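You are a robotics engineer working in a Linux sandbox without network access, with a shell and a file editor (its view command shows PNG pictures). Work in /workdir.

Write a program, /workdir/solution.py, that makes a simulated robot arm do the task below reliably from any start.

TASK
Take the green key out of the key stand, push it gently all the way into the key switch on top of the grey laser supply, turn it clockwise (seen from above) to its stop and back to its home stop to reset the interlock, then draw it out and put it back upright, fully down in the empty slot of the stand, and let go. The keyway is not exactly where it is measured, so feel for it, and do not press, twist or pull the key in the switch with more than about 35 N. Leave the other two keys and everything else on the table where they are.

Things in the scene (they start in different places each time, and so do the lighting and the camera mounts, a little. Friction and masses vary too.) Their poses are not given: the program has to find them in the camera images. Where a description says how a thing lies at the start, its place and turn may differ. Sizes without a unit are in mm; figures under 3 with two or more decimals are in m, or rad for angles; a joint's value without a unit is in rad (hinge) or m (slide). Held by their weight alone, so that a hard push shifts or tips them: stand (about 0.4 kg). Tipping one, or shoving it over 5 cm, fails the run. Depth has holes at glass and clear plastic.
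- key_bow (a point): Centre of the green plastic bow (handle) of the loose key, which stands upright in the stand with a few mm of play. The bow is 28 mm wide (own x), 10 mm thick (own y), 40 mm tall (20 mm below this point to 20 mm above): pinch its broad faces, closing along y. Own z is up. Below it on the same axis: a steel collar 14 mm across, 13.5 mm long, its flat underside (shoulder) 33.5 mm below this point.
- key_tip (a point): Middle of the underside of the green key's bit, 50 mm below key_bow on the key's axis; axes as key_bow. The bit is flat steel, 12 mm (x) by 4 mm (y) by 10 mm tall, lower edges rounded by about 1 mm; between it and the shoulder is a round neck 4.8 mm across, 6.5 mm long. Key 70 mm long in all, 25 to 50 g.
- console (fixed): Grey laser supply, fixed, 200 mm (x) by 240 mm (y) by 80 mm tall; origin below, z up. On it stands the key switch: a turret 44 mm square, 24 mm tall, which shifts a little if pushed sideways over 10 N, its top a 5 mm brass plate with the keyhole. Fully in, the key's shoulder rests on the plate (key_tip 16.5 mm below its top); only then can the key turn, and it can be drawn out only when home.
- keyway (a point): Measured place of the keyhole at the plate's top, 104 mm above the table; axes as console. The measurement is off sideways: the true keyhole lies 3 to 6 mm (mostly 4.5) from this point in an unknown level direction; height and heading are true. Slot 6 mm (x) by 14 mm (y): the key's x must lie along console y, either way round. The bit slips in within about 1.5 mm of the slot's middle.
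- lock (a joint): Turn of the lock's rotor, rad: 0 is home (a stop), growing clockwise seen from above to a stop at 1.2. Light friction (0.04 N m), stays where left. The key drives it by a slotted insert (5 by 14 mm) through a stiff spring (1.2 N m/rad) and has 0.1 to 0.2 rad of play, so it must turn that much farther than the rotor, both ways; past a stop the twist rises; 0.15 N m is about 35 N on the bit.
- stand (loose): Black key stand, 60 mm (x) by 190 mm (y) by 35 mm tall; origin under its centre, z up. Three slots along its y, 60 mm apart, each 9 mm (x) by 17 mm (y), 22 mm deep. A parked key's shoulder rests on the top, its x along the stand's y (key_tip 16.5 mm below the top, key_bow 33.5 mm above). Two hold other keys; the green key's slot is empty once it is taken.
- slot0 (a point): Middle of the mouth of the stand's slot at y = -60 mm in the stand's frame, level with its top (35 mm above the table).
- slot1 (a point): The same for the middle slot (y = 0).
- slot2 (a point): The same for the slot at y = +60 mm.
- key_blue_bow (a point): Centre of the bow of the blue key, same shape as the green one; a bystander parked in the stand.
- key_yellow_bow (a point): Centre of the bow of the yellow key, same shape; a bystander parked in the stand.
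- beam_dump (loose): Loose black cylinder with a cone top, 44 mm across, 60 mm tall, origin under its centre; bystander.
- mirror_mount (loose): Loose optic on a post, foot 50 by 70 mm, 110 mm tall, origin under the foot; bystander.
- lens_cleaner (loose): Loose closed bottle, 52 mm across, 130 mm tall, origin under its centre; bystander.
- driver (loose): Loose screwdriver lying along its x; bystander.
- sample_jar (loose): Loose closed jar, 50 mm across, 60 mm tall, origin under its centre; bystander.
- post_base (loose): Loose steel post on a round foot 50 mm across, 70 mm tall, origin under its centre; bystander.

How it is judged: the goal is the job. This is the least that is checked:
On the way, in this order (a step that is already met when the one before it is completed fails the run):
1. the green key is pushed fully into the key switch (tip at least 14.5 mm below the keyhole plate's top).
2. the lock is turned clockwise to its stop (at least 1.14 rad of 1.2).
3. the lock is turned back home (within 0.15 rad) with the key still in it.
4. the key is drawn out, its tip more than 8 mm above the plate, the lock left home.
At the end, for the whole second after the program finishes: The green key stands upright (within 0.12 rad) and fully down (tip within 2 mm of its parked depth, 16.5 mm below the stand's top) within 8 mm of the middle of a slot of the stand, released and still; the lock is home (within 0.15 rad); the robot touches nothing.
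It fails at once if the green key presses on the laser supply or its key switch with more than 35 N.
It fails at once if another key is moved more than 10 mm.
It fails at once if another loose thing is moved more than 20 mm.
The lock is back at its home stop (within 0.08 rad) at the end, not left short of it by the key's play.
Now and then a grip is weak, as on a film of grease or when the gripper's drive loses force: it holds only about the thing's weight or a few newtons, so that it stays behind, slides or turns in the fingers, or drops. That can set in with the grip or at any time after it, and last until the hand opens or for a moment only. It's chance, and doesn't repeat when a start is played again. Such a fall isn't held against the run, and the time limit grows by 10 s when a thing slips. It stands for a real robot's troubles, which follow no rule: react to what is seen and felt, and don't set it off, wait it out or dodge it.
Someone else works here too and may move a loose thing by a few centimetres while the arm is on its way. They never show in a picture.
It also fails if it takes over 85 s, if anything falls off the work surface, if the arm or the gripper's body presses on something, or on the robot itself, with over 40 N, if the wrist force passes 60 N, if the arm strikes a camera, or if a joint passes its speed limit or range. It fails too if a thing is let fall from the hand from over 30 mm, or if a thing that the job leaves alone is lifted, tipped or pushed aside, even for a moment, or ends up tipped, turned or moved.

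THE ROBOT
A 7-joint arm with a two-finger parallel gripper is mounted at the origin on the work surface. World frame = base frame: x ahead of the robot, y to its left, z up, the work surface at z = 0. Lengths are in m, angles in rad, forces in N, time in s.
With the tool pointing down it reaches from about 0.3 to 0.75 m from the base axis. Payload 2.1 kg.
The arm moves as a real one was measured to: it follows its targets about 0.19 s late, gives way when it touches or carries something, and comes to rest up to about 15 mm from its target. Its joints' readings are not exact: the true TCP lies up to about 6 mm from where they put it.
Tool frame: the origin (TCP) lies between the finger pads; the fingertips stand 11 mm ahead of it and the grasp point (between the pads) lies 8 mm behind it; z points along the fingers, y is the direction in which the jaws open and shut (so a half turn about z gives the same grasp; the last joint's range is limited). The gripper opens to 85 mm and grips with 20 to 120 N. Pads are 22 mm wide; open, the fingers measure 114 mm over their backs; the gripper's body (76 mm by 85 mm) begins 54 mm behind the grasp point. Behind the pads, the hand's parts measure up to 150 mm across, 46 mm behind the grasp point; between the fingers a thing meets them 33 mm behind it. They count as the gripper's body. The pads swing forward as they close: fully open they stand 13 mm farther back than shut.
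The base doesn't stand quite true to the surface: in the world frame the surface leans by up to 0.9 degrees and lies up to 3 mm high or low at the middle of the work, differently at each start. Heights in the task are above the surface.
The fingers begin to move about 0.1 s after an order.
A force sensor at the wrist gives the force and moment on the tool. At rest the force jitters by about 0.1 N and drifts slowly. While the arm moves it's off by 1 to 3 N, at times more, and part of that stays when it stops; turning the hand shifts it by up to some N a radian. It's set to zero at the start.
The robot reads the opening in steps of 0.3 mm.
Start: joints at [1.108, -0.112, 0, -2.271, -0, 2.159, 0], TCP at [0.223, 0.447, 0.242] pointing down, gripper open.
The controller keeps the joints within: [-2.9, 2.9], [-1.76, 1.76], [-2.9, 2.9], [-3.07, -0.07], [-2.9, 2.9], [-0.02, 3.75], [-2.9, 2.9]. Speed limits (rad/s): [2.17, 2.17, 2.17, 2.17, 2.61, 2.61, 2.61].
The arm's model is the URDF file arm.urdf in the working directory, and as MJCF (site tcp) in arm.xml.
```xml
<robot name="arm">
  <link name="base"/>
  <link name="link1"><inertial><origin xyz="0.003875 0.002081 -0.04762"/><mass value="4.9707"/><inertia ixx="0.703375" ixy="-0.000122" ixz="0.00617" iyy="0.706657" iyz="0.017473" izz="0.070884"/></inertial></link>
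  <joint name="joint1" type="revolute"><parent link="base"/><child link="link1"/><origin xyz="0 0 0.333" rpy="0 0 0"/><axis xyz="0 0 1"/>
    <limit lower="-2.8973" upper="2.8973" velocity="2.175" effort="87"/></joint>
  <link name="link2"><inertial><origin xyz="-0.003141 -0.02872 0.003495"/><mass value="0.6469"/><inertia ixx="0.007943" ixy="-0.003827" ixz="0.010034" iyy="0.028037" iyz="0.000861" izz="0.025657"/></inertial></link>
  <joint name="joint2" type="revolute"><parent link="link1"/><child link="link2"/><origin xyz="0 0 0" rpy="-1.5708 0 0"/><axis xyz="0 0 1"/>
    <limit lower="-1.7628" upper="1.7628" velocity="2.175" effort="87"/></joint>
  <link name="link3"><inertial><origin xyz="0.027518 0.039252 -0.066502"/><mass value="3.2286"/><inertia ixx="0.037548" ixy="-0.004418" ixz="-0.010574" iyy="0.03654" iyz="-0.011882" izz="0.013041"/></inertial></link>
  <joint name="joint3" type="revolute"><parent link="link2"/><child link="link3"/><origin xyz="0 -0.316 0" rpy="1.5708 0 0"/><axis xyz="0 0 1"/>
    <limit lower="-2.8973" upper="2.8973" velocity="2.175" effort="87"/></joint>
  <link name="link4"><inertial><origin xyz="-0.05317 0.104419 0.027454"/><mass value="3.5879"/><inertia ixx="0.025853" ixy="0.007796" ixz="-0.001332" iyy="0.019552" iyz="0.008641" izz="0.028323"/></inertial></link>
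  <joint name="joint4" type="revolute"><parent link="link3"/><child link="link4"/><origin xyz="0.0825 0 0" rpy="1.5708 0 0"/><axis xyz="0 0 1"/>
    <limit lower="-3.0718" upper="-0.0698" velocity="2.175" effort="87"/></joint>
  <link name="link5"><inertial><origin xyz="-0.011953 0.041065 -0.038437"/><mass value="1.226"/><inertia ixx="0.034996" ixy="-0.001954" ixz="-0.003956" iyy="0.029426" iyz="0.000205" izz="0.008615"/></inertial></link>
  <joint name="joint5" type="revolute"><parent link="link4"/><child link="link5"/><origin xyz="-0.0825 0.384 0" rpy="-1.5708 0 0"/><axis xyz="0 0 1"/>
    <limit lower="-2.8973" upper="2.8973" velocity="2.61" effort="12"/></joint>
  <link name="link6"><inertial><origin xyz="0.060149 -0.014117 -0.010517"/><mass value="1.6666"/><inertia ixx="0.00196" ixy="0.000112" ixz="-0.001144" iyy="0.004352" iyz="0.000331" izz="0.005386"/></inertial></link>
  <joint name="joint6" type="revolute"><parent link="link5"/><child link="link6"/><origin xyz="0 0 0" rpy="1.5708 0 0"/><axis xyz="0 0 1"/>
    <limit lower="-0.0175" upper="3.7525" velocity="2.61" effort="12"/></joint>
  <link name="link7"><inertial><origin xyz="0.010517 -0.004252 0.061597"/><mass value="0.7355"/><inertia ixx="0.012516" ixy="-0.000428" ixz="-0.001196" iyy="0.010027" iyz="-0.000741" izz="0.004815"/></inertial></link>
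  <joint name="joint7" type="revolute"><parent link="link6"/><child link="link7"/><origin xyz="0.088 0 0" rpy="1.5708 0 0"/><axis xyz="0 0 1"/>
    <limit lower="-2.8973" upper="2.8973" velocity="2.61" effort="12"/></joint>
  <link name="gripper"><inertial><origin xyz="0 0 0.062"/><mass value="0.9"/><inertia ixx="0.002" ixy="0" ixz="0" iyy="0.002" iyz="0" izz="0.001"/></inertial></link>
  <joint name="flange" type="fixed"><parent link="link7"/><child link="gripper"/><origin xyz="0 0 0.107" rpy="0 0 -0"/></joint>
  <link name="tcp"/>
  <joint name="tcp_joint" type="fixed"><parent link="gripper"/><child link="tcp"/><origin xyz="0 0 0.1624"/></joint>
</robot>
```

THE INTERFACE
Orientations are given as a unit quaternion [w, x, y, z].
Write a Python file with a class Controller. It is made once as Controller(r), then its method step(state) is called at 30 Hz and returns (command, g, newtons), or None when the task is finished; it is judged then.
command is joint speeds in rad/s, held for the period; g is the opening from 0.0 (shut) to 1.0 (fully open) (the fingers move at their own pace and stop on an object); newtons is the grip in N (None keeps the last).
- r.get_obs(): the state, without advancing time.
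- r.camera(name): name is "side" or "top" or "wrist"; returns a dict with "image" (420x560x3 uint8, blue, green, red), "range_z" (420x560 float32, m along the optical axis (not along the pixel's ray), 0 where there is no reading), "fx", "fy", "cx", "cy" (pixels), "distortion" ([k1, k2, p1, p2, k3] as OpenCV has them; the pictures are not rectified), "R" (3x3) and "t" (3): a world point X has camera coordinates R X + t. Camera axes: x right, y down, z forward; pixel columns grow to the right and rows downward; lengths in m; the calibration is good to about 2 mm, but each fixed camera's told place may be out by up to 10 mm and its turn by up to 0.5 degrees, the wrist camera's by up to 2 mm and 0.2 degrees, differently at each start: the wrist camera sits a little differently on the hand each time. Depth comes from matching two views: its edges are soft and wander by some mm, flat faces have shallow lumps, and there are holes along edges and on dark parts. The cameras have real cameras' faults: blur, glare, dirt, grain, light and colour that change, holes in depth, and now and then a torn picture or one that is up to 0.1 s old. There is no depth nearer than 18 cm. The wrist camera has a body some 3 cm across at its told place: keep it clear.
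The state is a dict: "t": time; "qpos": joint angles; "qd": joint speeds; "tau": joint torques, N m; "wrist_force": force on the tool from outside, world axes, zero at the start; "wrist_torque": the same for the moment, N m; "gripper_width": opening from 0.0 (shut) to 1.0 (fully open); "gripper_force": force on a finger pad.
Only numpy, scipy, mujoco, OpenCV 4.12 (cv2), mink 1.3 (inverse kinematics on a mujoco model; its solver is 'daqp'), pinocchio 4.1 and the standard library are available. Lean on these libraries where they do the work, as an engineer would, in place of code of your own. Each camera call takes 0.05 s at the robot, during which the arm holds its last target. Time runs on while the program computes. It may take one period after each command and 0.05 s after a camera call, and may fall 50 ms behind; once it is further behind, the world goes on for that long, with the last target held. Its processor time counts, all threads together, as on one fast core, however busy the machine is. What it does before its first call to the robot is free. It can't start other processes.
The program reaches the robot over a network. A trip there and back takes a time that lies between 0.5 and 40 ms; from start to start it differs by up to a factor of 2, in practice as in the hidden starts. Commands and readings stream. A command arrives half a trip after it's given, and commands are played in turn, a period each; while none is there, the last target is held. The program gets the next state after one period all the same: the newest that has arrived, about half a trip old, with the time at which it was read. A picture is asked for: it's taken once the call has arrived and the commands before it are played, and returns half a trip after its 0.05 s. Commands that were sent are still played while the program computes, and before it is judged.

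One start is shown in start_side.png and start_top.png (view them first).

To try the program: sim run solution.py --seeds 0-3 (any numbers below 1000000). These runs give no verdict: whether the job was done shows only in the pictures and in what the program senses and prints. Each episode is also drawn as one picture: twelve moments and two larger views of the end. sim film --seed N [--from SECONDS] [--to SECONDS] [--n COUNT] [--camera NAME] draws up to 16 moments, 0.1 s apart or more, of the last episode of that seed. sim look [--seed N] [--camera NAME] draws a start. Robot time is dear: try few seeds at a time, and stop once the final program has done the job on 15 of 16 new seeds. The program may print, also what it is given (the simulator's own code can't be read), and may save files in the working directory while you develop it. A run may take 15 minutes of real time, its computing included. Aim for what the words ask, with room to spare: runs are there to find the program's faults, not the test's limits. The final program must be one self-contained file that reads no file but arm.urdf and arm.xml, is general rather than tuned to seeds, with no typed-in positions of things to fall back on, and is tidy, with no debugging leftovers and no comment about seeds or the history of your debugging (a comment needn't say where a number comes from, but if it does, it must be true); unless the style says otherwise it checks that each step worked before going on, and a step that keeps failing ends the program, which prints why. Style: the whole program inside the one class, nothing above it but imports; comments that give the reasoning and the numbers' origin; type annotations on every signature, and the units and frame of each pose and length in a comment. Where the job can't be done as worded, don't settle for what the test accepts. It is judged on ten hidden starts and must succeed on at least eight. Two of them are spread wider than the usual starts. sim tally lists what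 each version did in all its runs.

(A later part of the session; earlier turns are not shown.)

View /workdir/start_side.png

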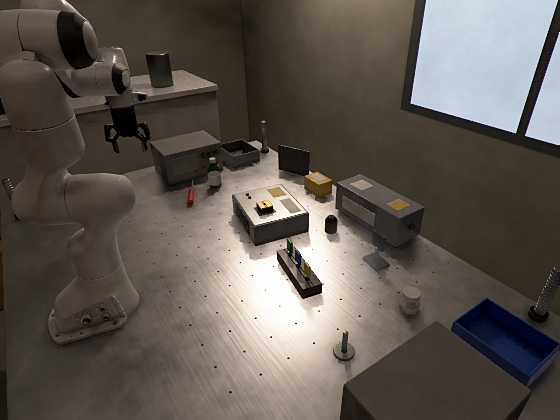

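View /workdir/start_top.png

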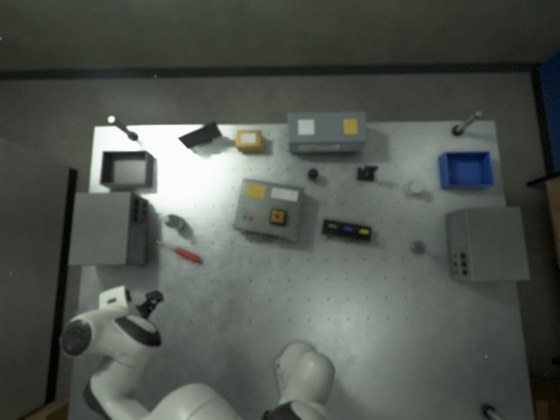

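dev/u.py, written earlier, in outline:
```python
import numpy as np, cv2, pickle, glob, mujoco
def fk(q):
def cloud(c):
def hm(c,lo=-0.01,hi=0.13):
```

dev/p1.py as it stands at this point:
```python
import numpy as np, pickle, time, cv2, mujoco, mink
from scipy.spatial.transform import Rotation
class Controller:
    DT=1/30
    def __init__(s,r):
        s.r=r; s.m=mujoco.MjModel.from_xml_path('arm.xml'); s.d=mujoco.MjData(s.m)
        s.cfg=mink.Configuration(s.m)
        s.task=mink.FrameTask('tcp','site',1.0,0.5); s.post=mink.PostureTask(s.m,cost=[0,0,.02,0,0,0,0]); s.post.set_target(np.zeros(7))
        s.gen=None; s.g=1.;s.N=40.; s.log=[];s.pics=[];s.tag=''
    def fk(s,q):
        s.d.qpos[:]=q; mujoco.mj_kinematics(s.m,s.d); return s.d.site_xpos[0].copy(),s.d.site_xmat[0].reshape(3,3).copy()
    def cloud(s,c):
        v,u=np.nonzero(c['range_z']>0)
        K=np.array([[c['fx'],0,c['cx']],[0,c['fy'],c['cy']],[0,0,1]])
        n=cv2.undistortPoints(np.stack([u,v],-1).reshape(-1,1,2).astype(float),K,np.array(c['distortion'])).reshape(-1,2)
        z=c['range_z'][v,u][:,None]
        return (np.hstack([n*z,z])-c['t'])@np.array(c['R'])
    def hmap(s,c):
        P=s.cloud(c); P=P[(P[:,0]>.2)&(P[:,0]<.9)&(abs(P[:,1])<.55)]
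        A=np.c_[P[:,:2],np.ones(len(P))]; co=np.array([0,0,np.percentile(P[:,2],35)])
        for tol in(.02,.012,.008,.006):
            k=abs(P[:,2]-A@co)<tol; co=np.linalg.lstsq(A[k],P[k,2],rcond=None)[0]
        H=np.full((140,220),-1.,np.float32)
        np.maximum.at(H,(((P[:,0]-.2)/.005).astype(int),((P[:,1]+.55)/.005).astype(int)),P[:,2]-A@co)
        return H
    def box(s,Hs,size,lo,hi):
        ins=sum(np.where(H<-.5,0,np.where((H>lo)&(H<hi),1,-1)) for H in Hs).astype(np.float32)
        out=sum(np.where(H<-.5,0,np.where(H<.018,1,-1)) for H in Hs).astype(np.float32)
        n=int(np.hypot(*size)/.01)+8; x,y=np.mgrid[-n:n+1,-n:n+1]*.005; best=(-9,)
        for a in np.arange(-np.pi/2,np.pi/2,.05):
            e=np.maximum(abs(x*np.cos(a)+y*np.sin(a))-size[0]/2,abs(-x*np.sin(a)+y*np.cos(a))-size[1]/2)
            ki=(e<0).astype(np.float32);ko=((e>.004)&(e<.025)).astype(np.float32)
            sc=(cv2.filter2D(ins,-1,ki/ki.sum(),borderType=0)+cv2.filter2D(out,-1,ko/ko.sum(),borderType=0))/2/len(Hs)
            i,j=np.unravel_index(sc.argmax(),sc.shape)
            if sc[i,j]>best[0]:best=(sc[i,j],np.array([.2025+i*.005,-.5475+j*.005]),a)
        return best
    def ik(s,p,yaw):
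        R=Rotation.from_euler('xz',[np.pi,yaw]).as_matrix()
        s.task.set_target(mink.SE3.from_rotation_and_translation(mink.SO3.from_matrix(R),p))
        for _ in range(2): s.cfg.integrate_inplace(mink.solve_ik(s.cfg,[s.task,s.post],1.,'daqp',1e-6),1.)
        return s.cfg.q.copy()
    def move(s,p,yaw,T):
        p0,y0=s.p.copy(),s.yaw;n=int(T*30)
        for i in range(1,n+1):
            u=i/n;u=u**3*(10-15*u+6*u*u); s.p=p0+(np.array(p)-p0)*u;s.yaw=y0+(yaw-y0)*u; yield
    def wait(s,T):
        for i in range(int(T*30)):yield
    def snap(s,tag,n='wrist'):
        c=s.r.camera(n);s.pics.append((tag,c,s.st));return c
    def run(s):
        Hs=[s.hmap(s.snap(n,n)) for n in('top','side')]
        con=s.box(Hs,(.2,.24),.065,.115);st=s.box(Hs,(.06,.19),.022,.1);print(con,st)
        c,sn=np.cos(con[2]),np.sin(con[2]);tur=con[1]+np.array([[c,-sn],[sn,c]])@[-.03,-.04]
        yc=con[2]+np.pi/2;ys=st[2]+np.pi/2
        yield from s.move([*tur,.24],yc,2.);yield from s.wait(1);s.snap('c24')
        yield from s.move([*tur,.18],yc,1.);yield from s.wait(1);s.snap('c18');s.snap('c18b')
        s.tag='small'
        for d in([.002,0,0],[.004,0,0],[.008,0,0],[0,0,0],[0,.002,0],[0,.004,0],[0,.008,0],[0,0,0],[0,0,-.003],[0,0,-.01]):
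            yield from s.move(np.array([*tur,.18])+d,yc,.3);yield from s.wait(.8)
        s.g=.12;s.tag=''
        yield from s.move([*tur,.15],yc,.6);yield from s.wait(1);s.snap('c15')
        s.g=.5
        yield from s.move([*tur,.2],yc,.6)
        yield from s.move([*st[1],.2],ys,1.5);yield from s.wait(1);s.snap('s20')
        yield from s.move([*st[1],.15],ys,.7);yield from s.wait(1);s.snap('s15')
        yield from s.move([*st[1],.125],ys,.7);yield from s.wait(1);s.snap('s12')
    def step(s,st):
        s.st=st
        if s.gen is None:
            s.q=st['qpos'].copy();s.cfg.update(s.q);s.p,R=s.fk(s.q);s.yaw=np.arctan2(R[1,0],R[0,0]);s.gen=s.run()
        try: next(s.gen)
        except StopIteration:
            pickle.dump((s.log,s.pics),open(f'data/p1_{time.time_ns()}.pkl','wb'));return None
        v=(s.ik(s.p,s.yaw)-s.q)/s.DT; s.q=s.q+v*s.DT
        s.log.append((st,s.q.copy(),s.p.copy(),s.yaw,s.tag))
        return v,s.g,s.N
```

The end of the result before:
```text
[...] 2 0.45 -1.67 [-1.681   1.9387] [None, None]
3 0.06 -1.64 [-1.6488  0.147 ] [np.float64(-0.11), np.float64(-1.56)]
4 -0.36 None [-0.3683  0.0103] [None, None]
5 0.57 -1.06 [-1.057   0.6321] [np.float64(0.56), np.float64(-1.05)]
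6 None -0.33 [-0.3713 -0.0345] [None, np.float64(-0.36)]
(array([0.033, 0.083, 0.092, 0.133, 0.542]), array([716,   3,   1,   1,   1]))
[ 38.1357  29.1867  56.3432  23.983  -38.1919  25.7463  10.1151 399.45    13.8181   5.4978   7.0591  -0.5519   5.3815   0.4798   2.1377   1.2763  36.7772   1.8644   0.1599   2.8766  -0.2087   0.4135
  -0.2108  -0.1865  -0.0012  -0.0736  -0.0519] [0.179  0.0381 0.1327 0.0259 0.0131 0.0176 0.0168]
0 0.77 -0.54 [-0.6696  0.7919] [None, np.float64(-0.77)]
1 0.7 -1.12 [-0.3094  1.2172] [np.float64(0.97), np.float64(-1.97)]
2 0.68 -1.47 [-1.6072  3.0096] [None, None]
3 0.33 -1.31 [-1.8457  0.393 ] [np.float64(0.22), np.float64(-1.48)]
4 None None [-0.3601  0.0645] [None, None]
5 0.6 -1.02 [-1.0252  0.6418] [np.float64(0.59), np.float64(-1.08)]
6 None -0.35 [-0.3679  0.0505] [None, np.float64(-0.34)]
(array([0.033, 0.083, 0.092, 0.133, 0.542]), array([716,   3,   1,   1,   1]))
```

```bash
cd /workdir; python - <<'E'
s=open('dev/p1.py').read()
a=s.index("        yield from s.move([*tur,.24]");b=s.index("    def step")
s=s[:a]+'''        def cam(xy,yaw): return xy+np.array([[np.cos(yaw),np.sin(yaw)],[np.sin(yaw),-np.cos(yaw)]])@[.078,-.0135]
        def tri():
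            s.tag='tri'
            for v,T in((1,1.2),(-1,2.4),(1,2.4),(-.25,4.8)):
                for i in range(round(T*30)): s.off=s.off+v*.05/30*np.array([1,1,-1,1,1,-1,1]); yield
            s.tag=''
        yield from s.move([*tur,.19],yc-1.4,2.);yield from s.wait(.7);s.snap('cA')
        yield from s.move([*tur,.19],yc-.7,.8);yield from s.wait(.7);s.snap('cB')
        yield from s.move([*tur,.19],yc,.8);yield from s.wait(.7);s.snap('cC')
        yield from s.move([*cam(tur,yc),.19],yc,.8);yield from s.wait(.7);s.snap('cO')
        yield from tri()
        yield from s.move([*cam(st[1],ys),.19],ys,1.5);yield from s.wait(.7);s.snap('sO')
        yield from s.move([*st[1],.16],ys,.7);yield from s.wait(.7);s.snap('s16')
        yield from tri()
'''+s[b:].replace("s.ik(s.p,s.yaw)-s.q","s.ik(s.p,s.yaw)+s.off-s.q").replace('p1_','p2_')
s=s.replace("s.gen=None;","s.gen=None;s.off=0;")
open('dev/p2.py','w').write(s)
E
sim run dev/p2.py --seeds 4-7 | grep -v drawn
cat > dev/a4.py <<'E'
from u import *
pan=[]
for f in sorted(glob.glob('data/p2_*')):
    log,pics=pickle.load(open(f,'rb'))
    t=np.array([l[0]['t'] for l in log]);q=np.array([l[0]['qpos'] for l in log]);qc=np.array([l[1] for l in log]);qd=np.array([l[0]['qd'] for l in log])
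    U=[]
    for i,x in enumerate(q):
        D.qpos[:]=x;mujoco.mj_forward(M,D);j=np.zeros((6,7));mujoco.mj_jacSite(M,D,j[:3],j[3:],0)
        K=np.diag([40,30,50,25,35,25,10])+j.T@np.diag([400]*3+[15]*3)@j;B=np.diag([5,7,5,5.4,3,2,1.2])+j.T@np.diag([37]*3+[2]*3)@j
        U.append(K@(qc[max(i-3,0)]-x)-B@qd[i])
    U=np.array(U);tri=np.array([l[4]=='tri' for l in log])
    for h in(t<19.5,t>19.5):
        print('+',np.array([np.median(U[tri&h&(qd[:,k]>.03),k]) for k in range(7)]).round(2),'-',np.array([np.median(U[tri&h&(qd[:,k]<-.03),k]) for k in range(7)]).round(2))
    if len(pan)<4:pan+=[('U',U,-1.8,1.8),('qd',qd,-.09,.09)];T=t
plot(T,pan,H=350)
E
python dev/a4.py
```

View /workdir/pics/m.png

```text
seed 4: ran (34.49 s, 0.38 s of it while the program computed)
  peaks (forces smoothed over 0.04 s; joint_speed as a share of its limit): {'wrist_N': 2.16, 'joint_speed': 0.55}
  printed:
    (np.float32(0.5345463), array([0.6525, 0.2325]), np.float64(-0.2707963267948954)) (np.float32(0.7712646), array([ 0.5175, -0.2375]), np.float64(-0.02079632679489518))
seed 5: ran (34.48 s, 0.38 s of it while the program computed)
  peaks (forces smoothed over 0.04 s; joint_speed as a share of its limit): {'wrist_N': 3.03, 'joint_speed': 0.67}
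  printed:
    (np.float32(0.50754654), array([0.6025, 0.3575]), np.float64(-0.12079632679489527)) (np.float32(0.7429149), array([ 0.5775, -0.2975]), np.float64(0.179203673205105))
seed 6: ran (34.53 s, 0.42 s of it while the program computed)
  peaks (forces smoothed over 0.04 s; joint_speed as a share of its limit): {'wrist_N': 2.4, 'joint_speed': 0.57}
  printed:
    (np.float32(0.5528064), array([0.6225, 0.2775]), np.float64(-0.07079632679489523)) (np.float32(0.7492606), array([ 0.6025, -0.2475]), np.float64(0.2792036732051051))
seed 7: ran (34.53 s, 0.42 s of it while the program computed)
  peaks (forces smoothed over 0.04 s; joint_speed as a share of its limit): {'wrist_N': 1.92, 'joint_speed': 0.55}
  printed:
    (np.float32(0.5615311), array([0.5675, 0.2375]), np.float64(-0.17079632679489531)) (np.float32(0.70945764), array([ 0.5725, -0.1975]), np.float64(-0.07079632679489523))
4 run
+ [1.49 0.71 0.46 0.29 1.14 0.34 0.4 ] - [-0.72 -1.22 -0.08 -1.23 -1.06 -1.07 -0.3 ]
+ [ 0.65  0.55 -0.19  0.47  0.95  0.56  0.4 ] - [-1.5  -1.42 -0.8  -0.96 -1.21 -0.85 -0.3 ]
+ [1.44 0.74 0.44 0.3  1.15 0.31 0.4 ] - [-0.75 -1.22 -0.13 -1.26 -1.05 -1.08 -0.3 ]
+ [ 0.73  0.49 -0.18  0.26  0.97  0.53  0.4 ] - [-1.49 -1.33 -0.73 -0.94 -1.19 -0.93 -0.3 ]
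+ [1.6  0.79 0.57 0.35 1.18 0.32 0.4 ] - [-0.57 -1.2  -0.02 -1.25 -1.02 -1.07 -0.3 ]
+ [ 0.58  0.56 -0.25  0.46  0.94  0.55  0.4 ] - [-1.58 -1.4  -0.85 -0.96 -1.22 -0.85 -0.31]
+ [1.48 0.64 0.44 0.14 1.16 0.33 0.4 ] - [-0.82 -1.17 -0.04 -1.2  -1.05 -1.11 -0.3 ]
+ [ 0.75  0.55 -0.15  0.27  0.96  0.48  0.4 ] - [-1.45 -1.33 -0.72 -1.03 -1.19 -0.95 -0.3 ]
```

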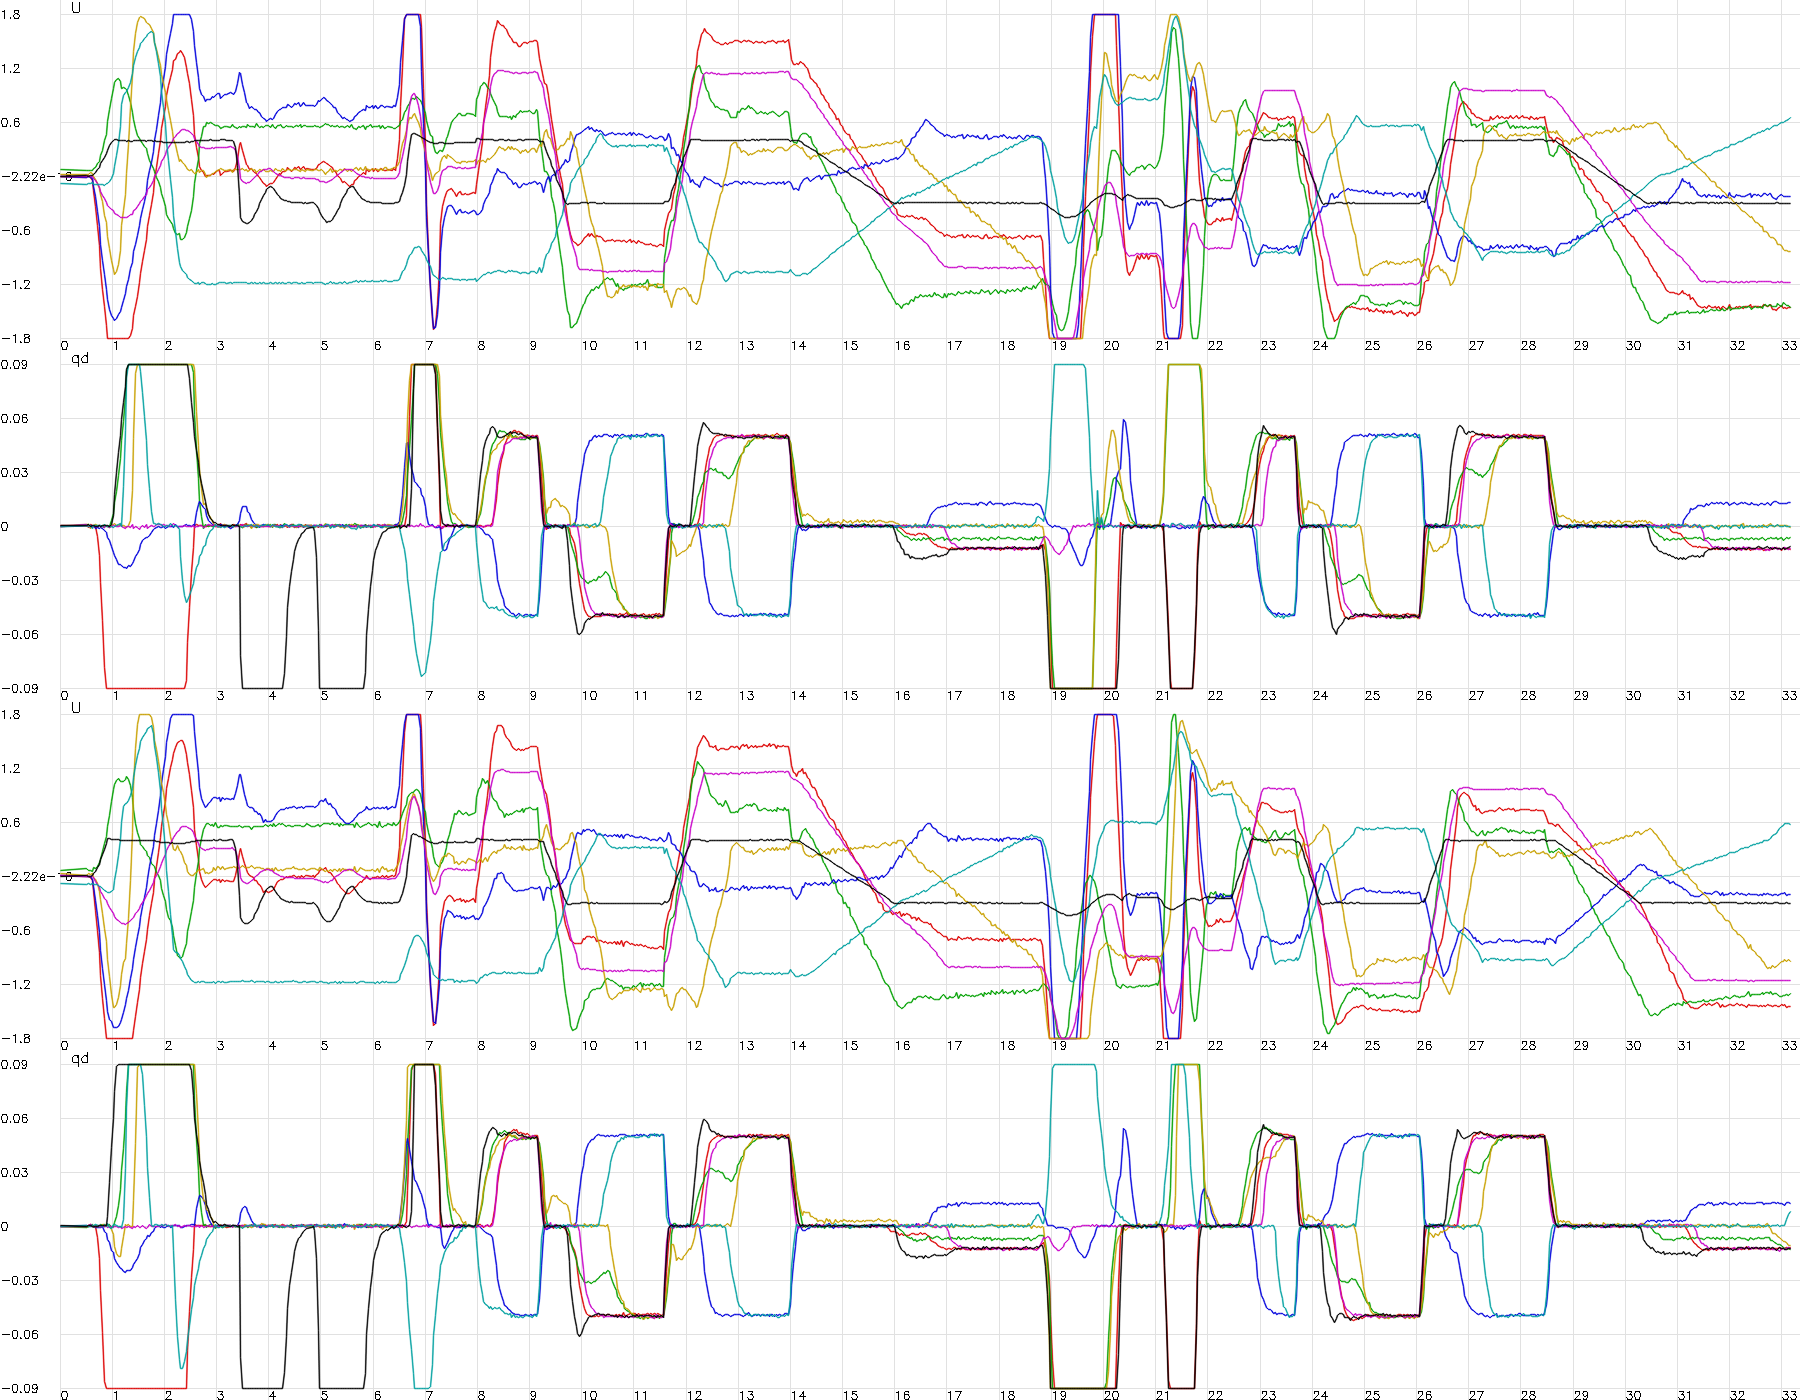

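```bash
cd /workdir; cat > dev/ls.py <<'E'
import os;os.environ['OMP_NUM_THREADS']=os.environ['OPENBLAS_NUM_THREADS']='1'
from u import *
import p1,itertools,sys
from multiprocessing import Pool
FC=np.array([1.1,.95,.29,.7,1.09,.71,.35])
C=p1.Controller(None)
def traj(seed):
    r=np.random.default_rng(seed);q0=np.array([1.108,-.112,0,-2.271,0,2.159,0]);C.cfg.update(q0);C.p,R=C.fk(q0);C.yaw=1.108
    P=np.array([r.uniform(.45,.65),r.uniform(-.3,.3),.2]);y=1.57;Q=[];W=[]
    def do(g,w):
        for _ in g:Q.append(C.ik(C.p,C.yaw));W.append(w)
    do(C.move(P,y,2),0);do(C.wait(.5),0);do(C.wait(.2),1)
    P=P+[*r.normal(0,.004,2),-.04];do(C.move(P,y,.8),0);do(C.wait(.4),0);do(C.wait(.3),2)
    def lin(v,T):
        for i in range(int(T*30)):C.p=C.p+np.array(v)/30*min(1,(i+1)/5);yield
    do(lin([0,0,-.012],.4),3);do(lin([0,0,-.012],1),4);do(C.wait(.3),0)
    for k in range(2):
        do(C.move(C.p+[*r.normal(0,.0015,2),.003],y,.3),0);do(C.wait(.3),0);do(C.wait(.2),5);do(lin([0,0,-.012],.3),6)
    return np.array(Q),np.array(W)
TR=[traj(s) for s in range(8)]
def KD(m,d):
    j=np.zeros((6,7));mujoco.mj_jacSite(m,d,j[:3],j[3:],0)
    return np.diag([40,30,50,25,35,25,10])+(j.T*[400,400,400,15,15,15])@j,np.diag([5,7,5,5.4,3,2,1.2])+(j.T*[37,37,37,2,2,2])@j
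def tip(q):
    p,R=fk(q);return p+R[:,2]*.046,R
def sim(par,seed):
    c,v0,g,ki,gp,lam=par
    Q,W=TR[seed];r=np.random.default_rng(seed)
    m=mujoco.MjModel.from_xml_path('arm.xml');m.opt.gravity[:]=0;m.opt.timestep=1/300;m.dof_frictionloss[:]=FC*r.uniform(.93,1.07,7);m.opt.noslip_iterations=5;m.dof_solimp[:,:2]=.9999
    d=mujoco.MjData(m);d.qpos[:]=Q[0];mujoco.mj_forward(m,d)
    bias=r.uniform(-1,1,7)*[.5,.15,.4,.15,.12,.12,.02];b=np.zeros(7);cm=[Q[0]]*5;E=[];Mm=np.zeros((7,7));dl=1+(seed%4>0)
    for i in range(len(Q)):
        K,B=KD(m,d);v=(Q[i]-Q[max(i-1,0)])*30;e=Q[max(i-3,0)]-d.qpos;pull=K@e
        if abs(v).max()<.15:b=np.clip(b+ki*np.clip(pull,-.5,.5)/30,-.9,.9)
        u=c*FC*np.tanh((v+lam*e)/v0+g*pull/FC)+b+B@v+gp*pull
        cm.append(cm[-1]+np.clip(Q[i]+np.linalg.solve(K,u)-cm[-1],-.06,.06))
        (a,Ra),(b_,Rb)=tip(Q[max(i-3,0)]),tip(d.qpos)
        E.append([np.linalg.norm((a-b_)[:2])*1e3,np.linalg.norm(Ra[:,2]-Rb[:,2])*1e3,abs(d.qvel).max()*1e3])
        for k in range(10):
            tg=cm[-2-dl]+(cm[-1-dl]-cm[-2-dl])*(k+1)/10
            d.qfrc_applied[:]=K@(tg-d.qpos)-B@d.qvel+bias;mujoco.mj_step(m,d)
    E=np.array(E);return [E[W==w,0].max() for w in range(1,7)]+[E[W==4,1].mean(),E[W==2,2].mean()]
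def ev(par):
    R=np.array([sim(par,s) for s in range(8)]);return R[:,1:6].mean(),par,R.mean(0).round(2),R.max(0).round(2)
if __name__=='__main__':
    ps=list(itertools.product((.8,1.),(.002,.006),(0,3,8),(1.5,3,5),(0,.5),(0,1,3)))
    for x in sorted(Pool(4).map(ev,ps),key=lambda x:x[0])[:16]:print(*x)
    print(*ev((0,1,0,3,0,0)))
E
time python dev/ls.py
```

```text
0.3059199397463239 (1.0, 0.002, 8, 1.5, 0, 3) [1.17 0.44 0.25 0.28 0.32 0.23 0.42 4.62] [1.48 0.75 0.32 0.39 0.53 0.38 0.57 6.37]
0.3383214601668012 (1.0, 0.002, 8, 1.5, 0, 1) [1.27 0.46 0.32 0.32 0.36 0.23 0.61 4.09] [1.62 0.79 0.41 0.43 0.53 0.42 1.12 5.98]
0.3486399828174725 (1.0, 0.002, 3, 1.5, 0, 3) [1.22 0.44 0.27 0.33 0.42 0.28 0.51 4.18] [1.55 0.82 0.43 0.42 0.67 0.49 0.85 5.73]
0.3539964945240344 (1.0, 0.002, 3, 1.5, 0.5, 3) [ 0.85  0.51  0.25  0.25  0.4   0.36  0.45 16.11] [ 1.56  0.65  0.36  0.37  0.59  0.54  0.68 23.43]
0.35879078352612714 (1.0, 0.006, 8, 1.5, 0, 3) [1.   0.47 0.28 0.38 0.38 0.28 0.7  3.7 ] [1.43 0.68 0.35 0.51 0.5  0.46 1.12 5.67]
0.3724551083796809 (1.0, 0.006, 8, 1.5, 0, 1) [1.09 0.41 0.36 0.41 0.4  0.28 0.83 3.1 ] [1.46 0.54 0.51 0.57 0.55 0.44 1.7  4.83]
0.37285935665626196 (1.0, 0.002, 8, 1.5, 0.5, 3) [ 0.9   0.57  0.28  0.27  0.43  0.33  0.32 15.24] [ 1.69  0.73  0.38  0.37  0.53  0.5   0.58 21.6 ]
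0.37853219102208796 (1.0, 0.002, 8, 1.5, 0, 0) [1.1  0.34 0.49 0.41 0.39 0.26 0.96 3.96] [1.37 0.47 0.66 0.66 0.61 0.35 1.29 6.6 ]
0.3890014856743335 (1.0, 0.006, 8, 1.5, 0, 0) [1.04 0.33 0.47 0.46 0.41 0.28 1.   2.97] [1.32 0.46 0.67 0.68 0.53 0.32 1.78 5.02]
0.38978227149770206 (1.0, 0.002, 0, 3, 0.5, 3) [ 1.12  0.48  0.26  0.19  0.56  0.46  0.22 18.05] [ 1.62  0.87  0.35  0.25  0.69  0.6   0.36 26.53]
0.3903393159738845 (1.0, 0.002, 0, 1.5, 0.5, 3) [ 0.87  0.46  0.33  0.33  0.46  0.37  0.25 15.89] [ 1.45  0.86  0.58  0.59  0.77  0.43  0.52 23.37]
0.403009776962726 (1.0, 0.002, 8, 3, 0, 0) [1.61 0.45 0.44 0.26 0.49 0.38 0.99 5.4 ] [1.93 0.65 0.55 0.4  0.83 0.48 1.5  7.65]
0.40357566490141317 (1.0, 0.002, 3, 3, 0.5, 3) [ 1.18  0.51  0.32  0.21  0.5   0.48  0.4  17.69] [ 1.85  0.63  0.42  0.32  0.82  0.69  0.51 24.96]
0.41526152395066507 (1.0, 0.006, 3, 1.5, 0, 3) [1.21 0.61 0.33 0.46 0.44 0.24 0.95 3.17] [1.58 0.84 0.56 0.61 0.58 0.41 1.5  5.6 ]
0.41613915069682916 (1.0, 0.002, 8, 3, 0.5, 3) [ 1.16  0.54  0.34  0.22  0.54  0.44  0.34 17.13] [ 1.84  0.66  0.47  0.3   0.84  0.72  0.47 22.79]
0.41853264663450107 (1.0, 0.002, 3, 1.5, 0, 1) [1.34 0.56 0.4  0.44 0.44 0.26 0.81 3.32] [1.77 0.9  0.58 0.63 0.64 0.42 1.18 6.47]
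1.8418618076232278 (0, 1, 0, 3, 0, 0) [ 1.74  2.32  1.63  1.43  2.03  1.79  1.69 30.94] [ 2.51  3.86  2.29  2.1   2.59  2.82  2.76 48.45]

real	0m26.143s
user	1m31.707s
sys	0m0.477s
```

```bash
cd /workdir; cat > dev/a5.py <<'E'
from u import *
from scipy.optimize import least_squares
from scipy.special import ndtr
def plane(P,z0):
    A=np.c_[P[:,:2],np.ones(len(P))]; co=np.array([0,0,z0])
    for tol in(.012,.006,.003):
        k=abs(P[:,2]-A@co)<tol; co=np.linalg.lstsq(A[k],P[k,2],rcond=None)[0]
    return co
def rect(c,o,yaw,co,h,half=.032,st=.0005):
    a,b=np.mgrid[-half:half+1e-9:st,-half:half+1e-9:st]
    x=o[0]+a*np.cos(yaw)-b*np.sin(yaw);y=o[1]+a*np.sin(yaw)+b*np.cos(yaw)
    X=np.dstack([x,y,co[0]*x+co[1]*y+co[2]+h])@c['R'].T+c['t']
    return a,b,cv2.remap(cv2.medianBlur(c['image'],3).astype(np.float32),(X[...,0]/X[...,2]*c['fx']+c['cx']).astype('f'),(X[...,1]/X[...,2]*c['fy']+c['cy']).astype('f'),1)
rows=[]
for f in sorted(glob.glob('data/p2_*')):
    log,pics=pickle.load(open(f,'rb'));P={t:(c,s) for t,c,s in pics};row=[];res=[]
    R=fk(P['cC'][1]['qpos'])[1];yaw=np.arctan2(R[1,0],R[0,0])
    for n in('cA','cB','cC','cO'):
        c,s=P[n];X=cloud(c)[c['range_z']>0];p,R=fk(s['qpos']);X=X[np.linalg.norm(X[:,:2]-p[:2],axis=1)<.3]
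        co=plane(X,0);h=X[:,2]-X[:,:2]@co[:2]-co[2]
        near=np.linalg.norm(X[:,:2]-fk(P['cC'][1]['qpos'])[0][:2],axis=1)
        k=(abs(h-.104)<.005)&(near<.05);o=X[k].mean(0);hp=np.median(h[k]);c2=plane(X[near<.15],.08+o[2]-.104)
        a,b,im=rect(c,o,yaw,co,hp);row.append(cv2.resize(np.clip(im/np.percentile(im,98)*255,0,255).astype('u1'),None,fx=3,fy=3))
        I=im[...,2]/np.median(im[40:-40,40:-40,2])
        def model(x):
            u=(a*1e3-x[0])*np.cos(x[2])+(b*1e3-x[1])*np.sin(x[2]);v=-(a*1e3-x[0])*np.sin(x[2])+(b*1e3-x[1])*np.cos(x[2])
            return u,v
        def rs(x):
            u,v=model([x[0],x[1],0]);B=lambda u,w:ndtr((u+w)/x[2])-ndtr((u-w)/x[2])
            return ((x[3]+x[4]*a+x[5]*b)*(1-x[6]*B(u,x[7])*B(v,2.5))-I)[(abs(a)<.014)&(abs(b)<.012)]
        x=least_squares(rs,[0,0,1,1,0,0,.7,6.5]).x
        # edges
        G=cv2.GaussianBlur(I,(0,0),1);ed=[]
        for g in(G,G.T):
            d=np.gradient(g[:,34:-34].mean(1))
            for sl,sg in((slice(10,31),1),(slice(98,119),-1)):
                w=np.clip(sg*d[sl],0,None)**3;ed.append((w*a[sl,0]).sum()/w.sum()*1e3)
        W=lambda u,v:o[:2]*1e3+[u*np.cos(yaw)-v*np.sin(yaw),u*np.sin(yaw)+v*np.cos(yaw)]
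        print(n,co*1e3,c2[:2]*1e3,'h',(hp*1e3).round(2),(np.median(h[(abs(h-.08)<.005)&(near<.08)])*1e3).round(2),(np.median(X[k,2])*1e3).round(2),'hole',W(*x[:2]).round(2),'dep',-x[:2].round(2),'edge',(np.array([ed[0]+ed[1],ed[2]+ed[3]])/2-x[:2]).round(2),np.round([ed[1]-ed[0],ed[3]-ed[2],x[7]*2],1))
        res.append((W(*x[:2]),R[:2,:2]))
    for i,j in((0,1),(1,2),(0,2)):print('  e',np.linalg.solve(res[i][1]-res[j][1],res[i][0]-res[j][0]))
    rows.append(np.hstack(row))
cv2.imwrite('pics/m.png',np.vstack(rows))
E
python dev/a5.py
```

View /workdir/pics/m.png

```text
cA [ 2.5257 -8.7541  9.7632] [ 5.0548 -7.9693] h 103.78 79.95 112.96 hole [591.28 237.77] dep [-0.5   0.95] edge [-1.08  0.6 ] [43.6 45.8 13.2]
cB [ 3.2826 -7.1302  8.9416] [ 5.0296 -5.9361] h 103.76 79.94 112.95 hole [591.15 237.44] dep [-0.92  0.57] edge [-0.7   0.51] [43.  45.3 13. ]
cC [ 2.7382 -5.5907  8.8732] [ 3.6379 -4.3065] h 103.8 79.95 112.96 hole [590.71 237.35] dep [-1.7  -0.36] edge [-1.44 -0.88] [44.2 44.1 13. ]
cO [ 4.0853 -4.3274  8.6747] [ 5.2686 -3.3238] h 103.81 79.95 113.88 hole [591.44 237.68] dep [-0.99 -0.95] edge [-0.01 -0.54] [44.1 45.2 12.7]
  e [-0.3684 -0.3863]
  e [ 0.5332 -0.392 ]
  e [ 0.0911 -0.5502]
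cA [  3.5787 -14.8337   6.2058] [  6.7108 -14.6788] h 103.8 79.95 109.27 hole [622.88 198.97] dep [0.07 1.6 ] edge [-0.57  0.94] [44.  45.3 13.2]
cB [  4.2132 -13.5707   5.5588] [  6.6621 -12.6068] h 103.78 79.95 109.26 hole [622.91 199.38] dep [-0.92  0.42] edge [-0.87  0.57] [44.9 44.9 14.8]
cC [  4.0629 -12.0293   5.3526] [  5.4458 -10.9281] h 103.79 79.96 109.31 hole [622.84 199.2 ] dep [-1.69 -0.19] edge [-1.07 -0.24] [45.2 44.1 13.7]
cO [  5.4428 -11.0279   5.1597] [  6.8829 -10.2441] h 103.81 79.96 110.18 hole [624.12 199.17] dep [-0.53 -0.05] edge [0.23 0.08] [44.5 44.7 13.5]
  e [0.5841 0.2   ]
  e [-0.0656 -0.2704]
  e [0.1683 0.0757]
cA [12.7046  4.4997 -0.8288] [16.1886  4.8798] h 103.65 79.82 111.59 hole [575.67 321.12] dep [-0.19  0.97] edge [-0.62  1.09] [44.3 44.3 13.7]
cB [12.9482  5.006  -1.1024] [15.1151  6.2228] h 103.65 79.81 111.6 hole [575.12 319.31] dep [ 0.24 -0.1 ] edge [0.64 0.02] [44.6 44.5 14.2]
cC [12.7083  5.3646 -1.103 ] [13.8413  6.3399] h 103.69 79.83 111.59 hole [576.35 319.58] dep [-4.52  0.17] edge [-1.31 -0.6 ] [44.4 44.1 15.7]
cO [13.9722  6.3313 -1.2256] [15.6352  7.4231] h 103.65 79.79 112.54 hole [577.44 319.78] dep [-0.89 -0.46] edge [-0.05 -0.11] [44.7 44.5 13.9]
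  e [-2.1866 -1.835 ]
  e [-1.4033  1.1763]
  e [-1.2487 -0.4368]
cA [20.0969  2.8641 -2.0796] [23.373   3.2929] h 103.62 79.77 112.87 hole [536.72 198.51] dep [-0.41  1.66] edge [-0.38  1.08] [43.4 44.  14.4]
cB [19.668   4.5173 -2.1561] [21.932   5.4898] h 103.57 79.75 112.85 hole [537.08 199.01] dep [-1.32  1.13] edge [-0.68  0.79] [44.3 44.7 12.6]
cC [18.1752  5.4585 -1.5655] [19.6466  6.747 ] h 103.6 79.78 112.86 hole [537.46 199.42] dep [-1.83  0.49] edge [-1.01  0.15] [45.  45.4 12.6]
cO [19.5511  6.6748 -1.8879] [20.9277  7.4337] h 103.61 79.79 113.55 hole [538.59 199.63] dep [-0.84  0.58] edge [0.27 0.43] [44.3 45.2 13.2]
  e [0.5253 0.7735]
  e [-0.1747  0.785 ]
  e [0.1699 0.9044]
```

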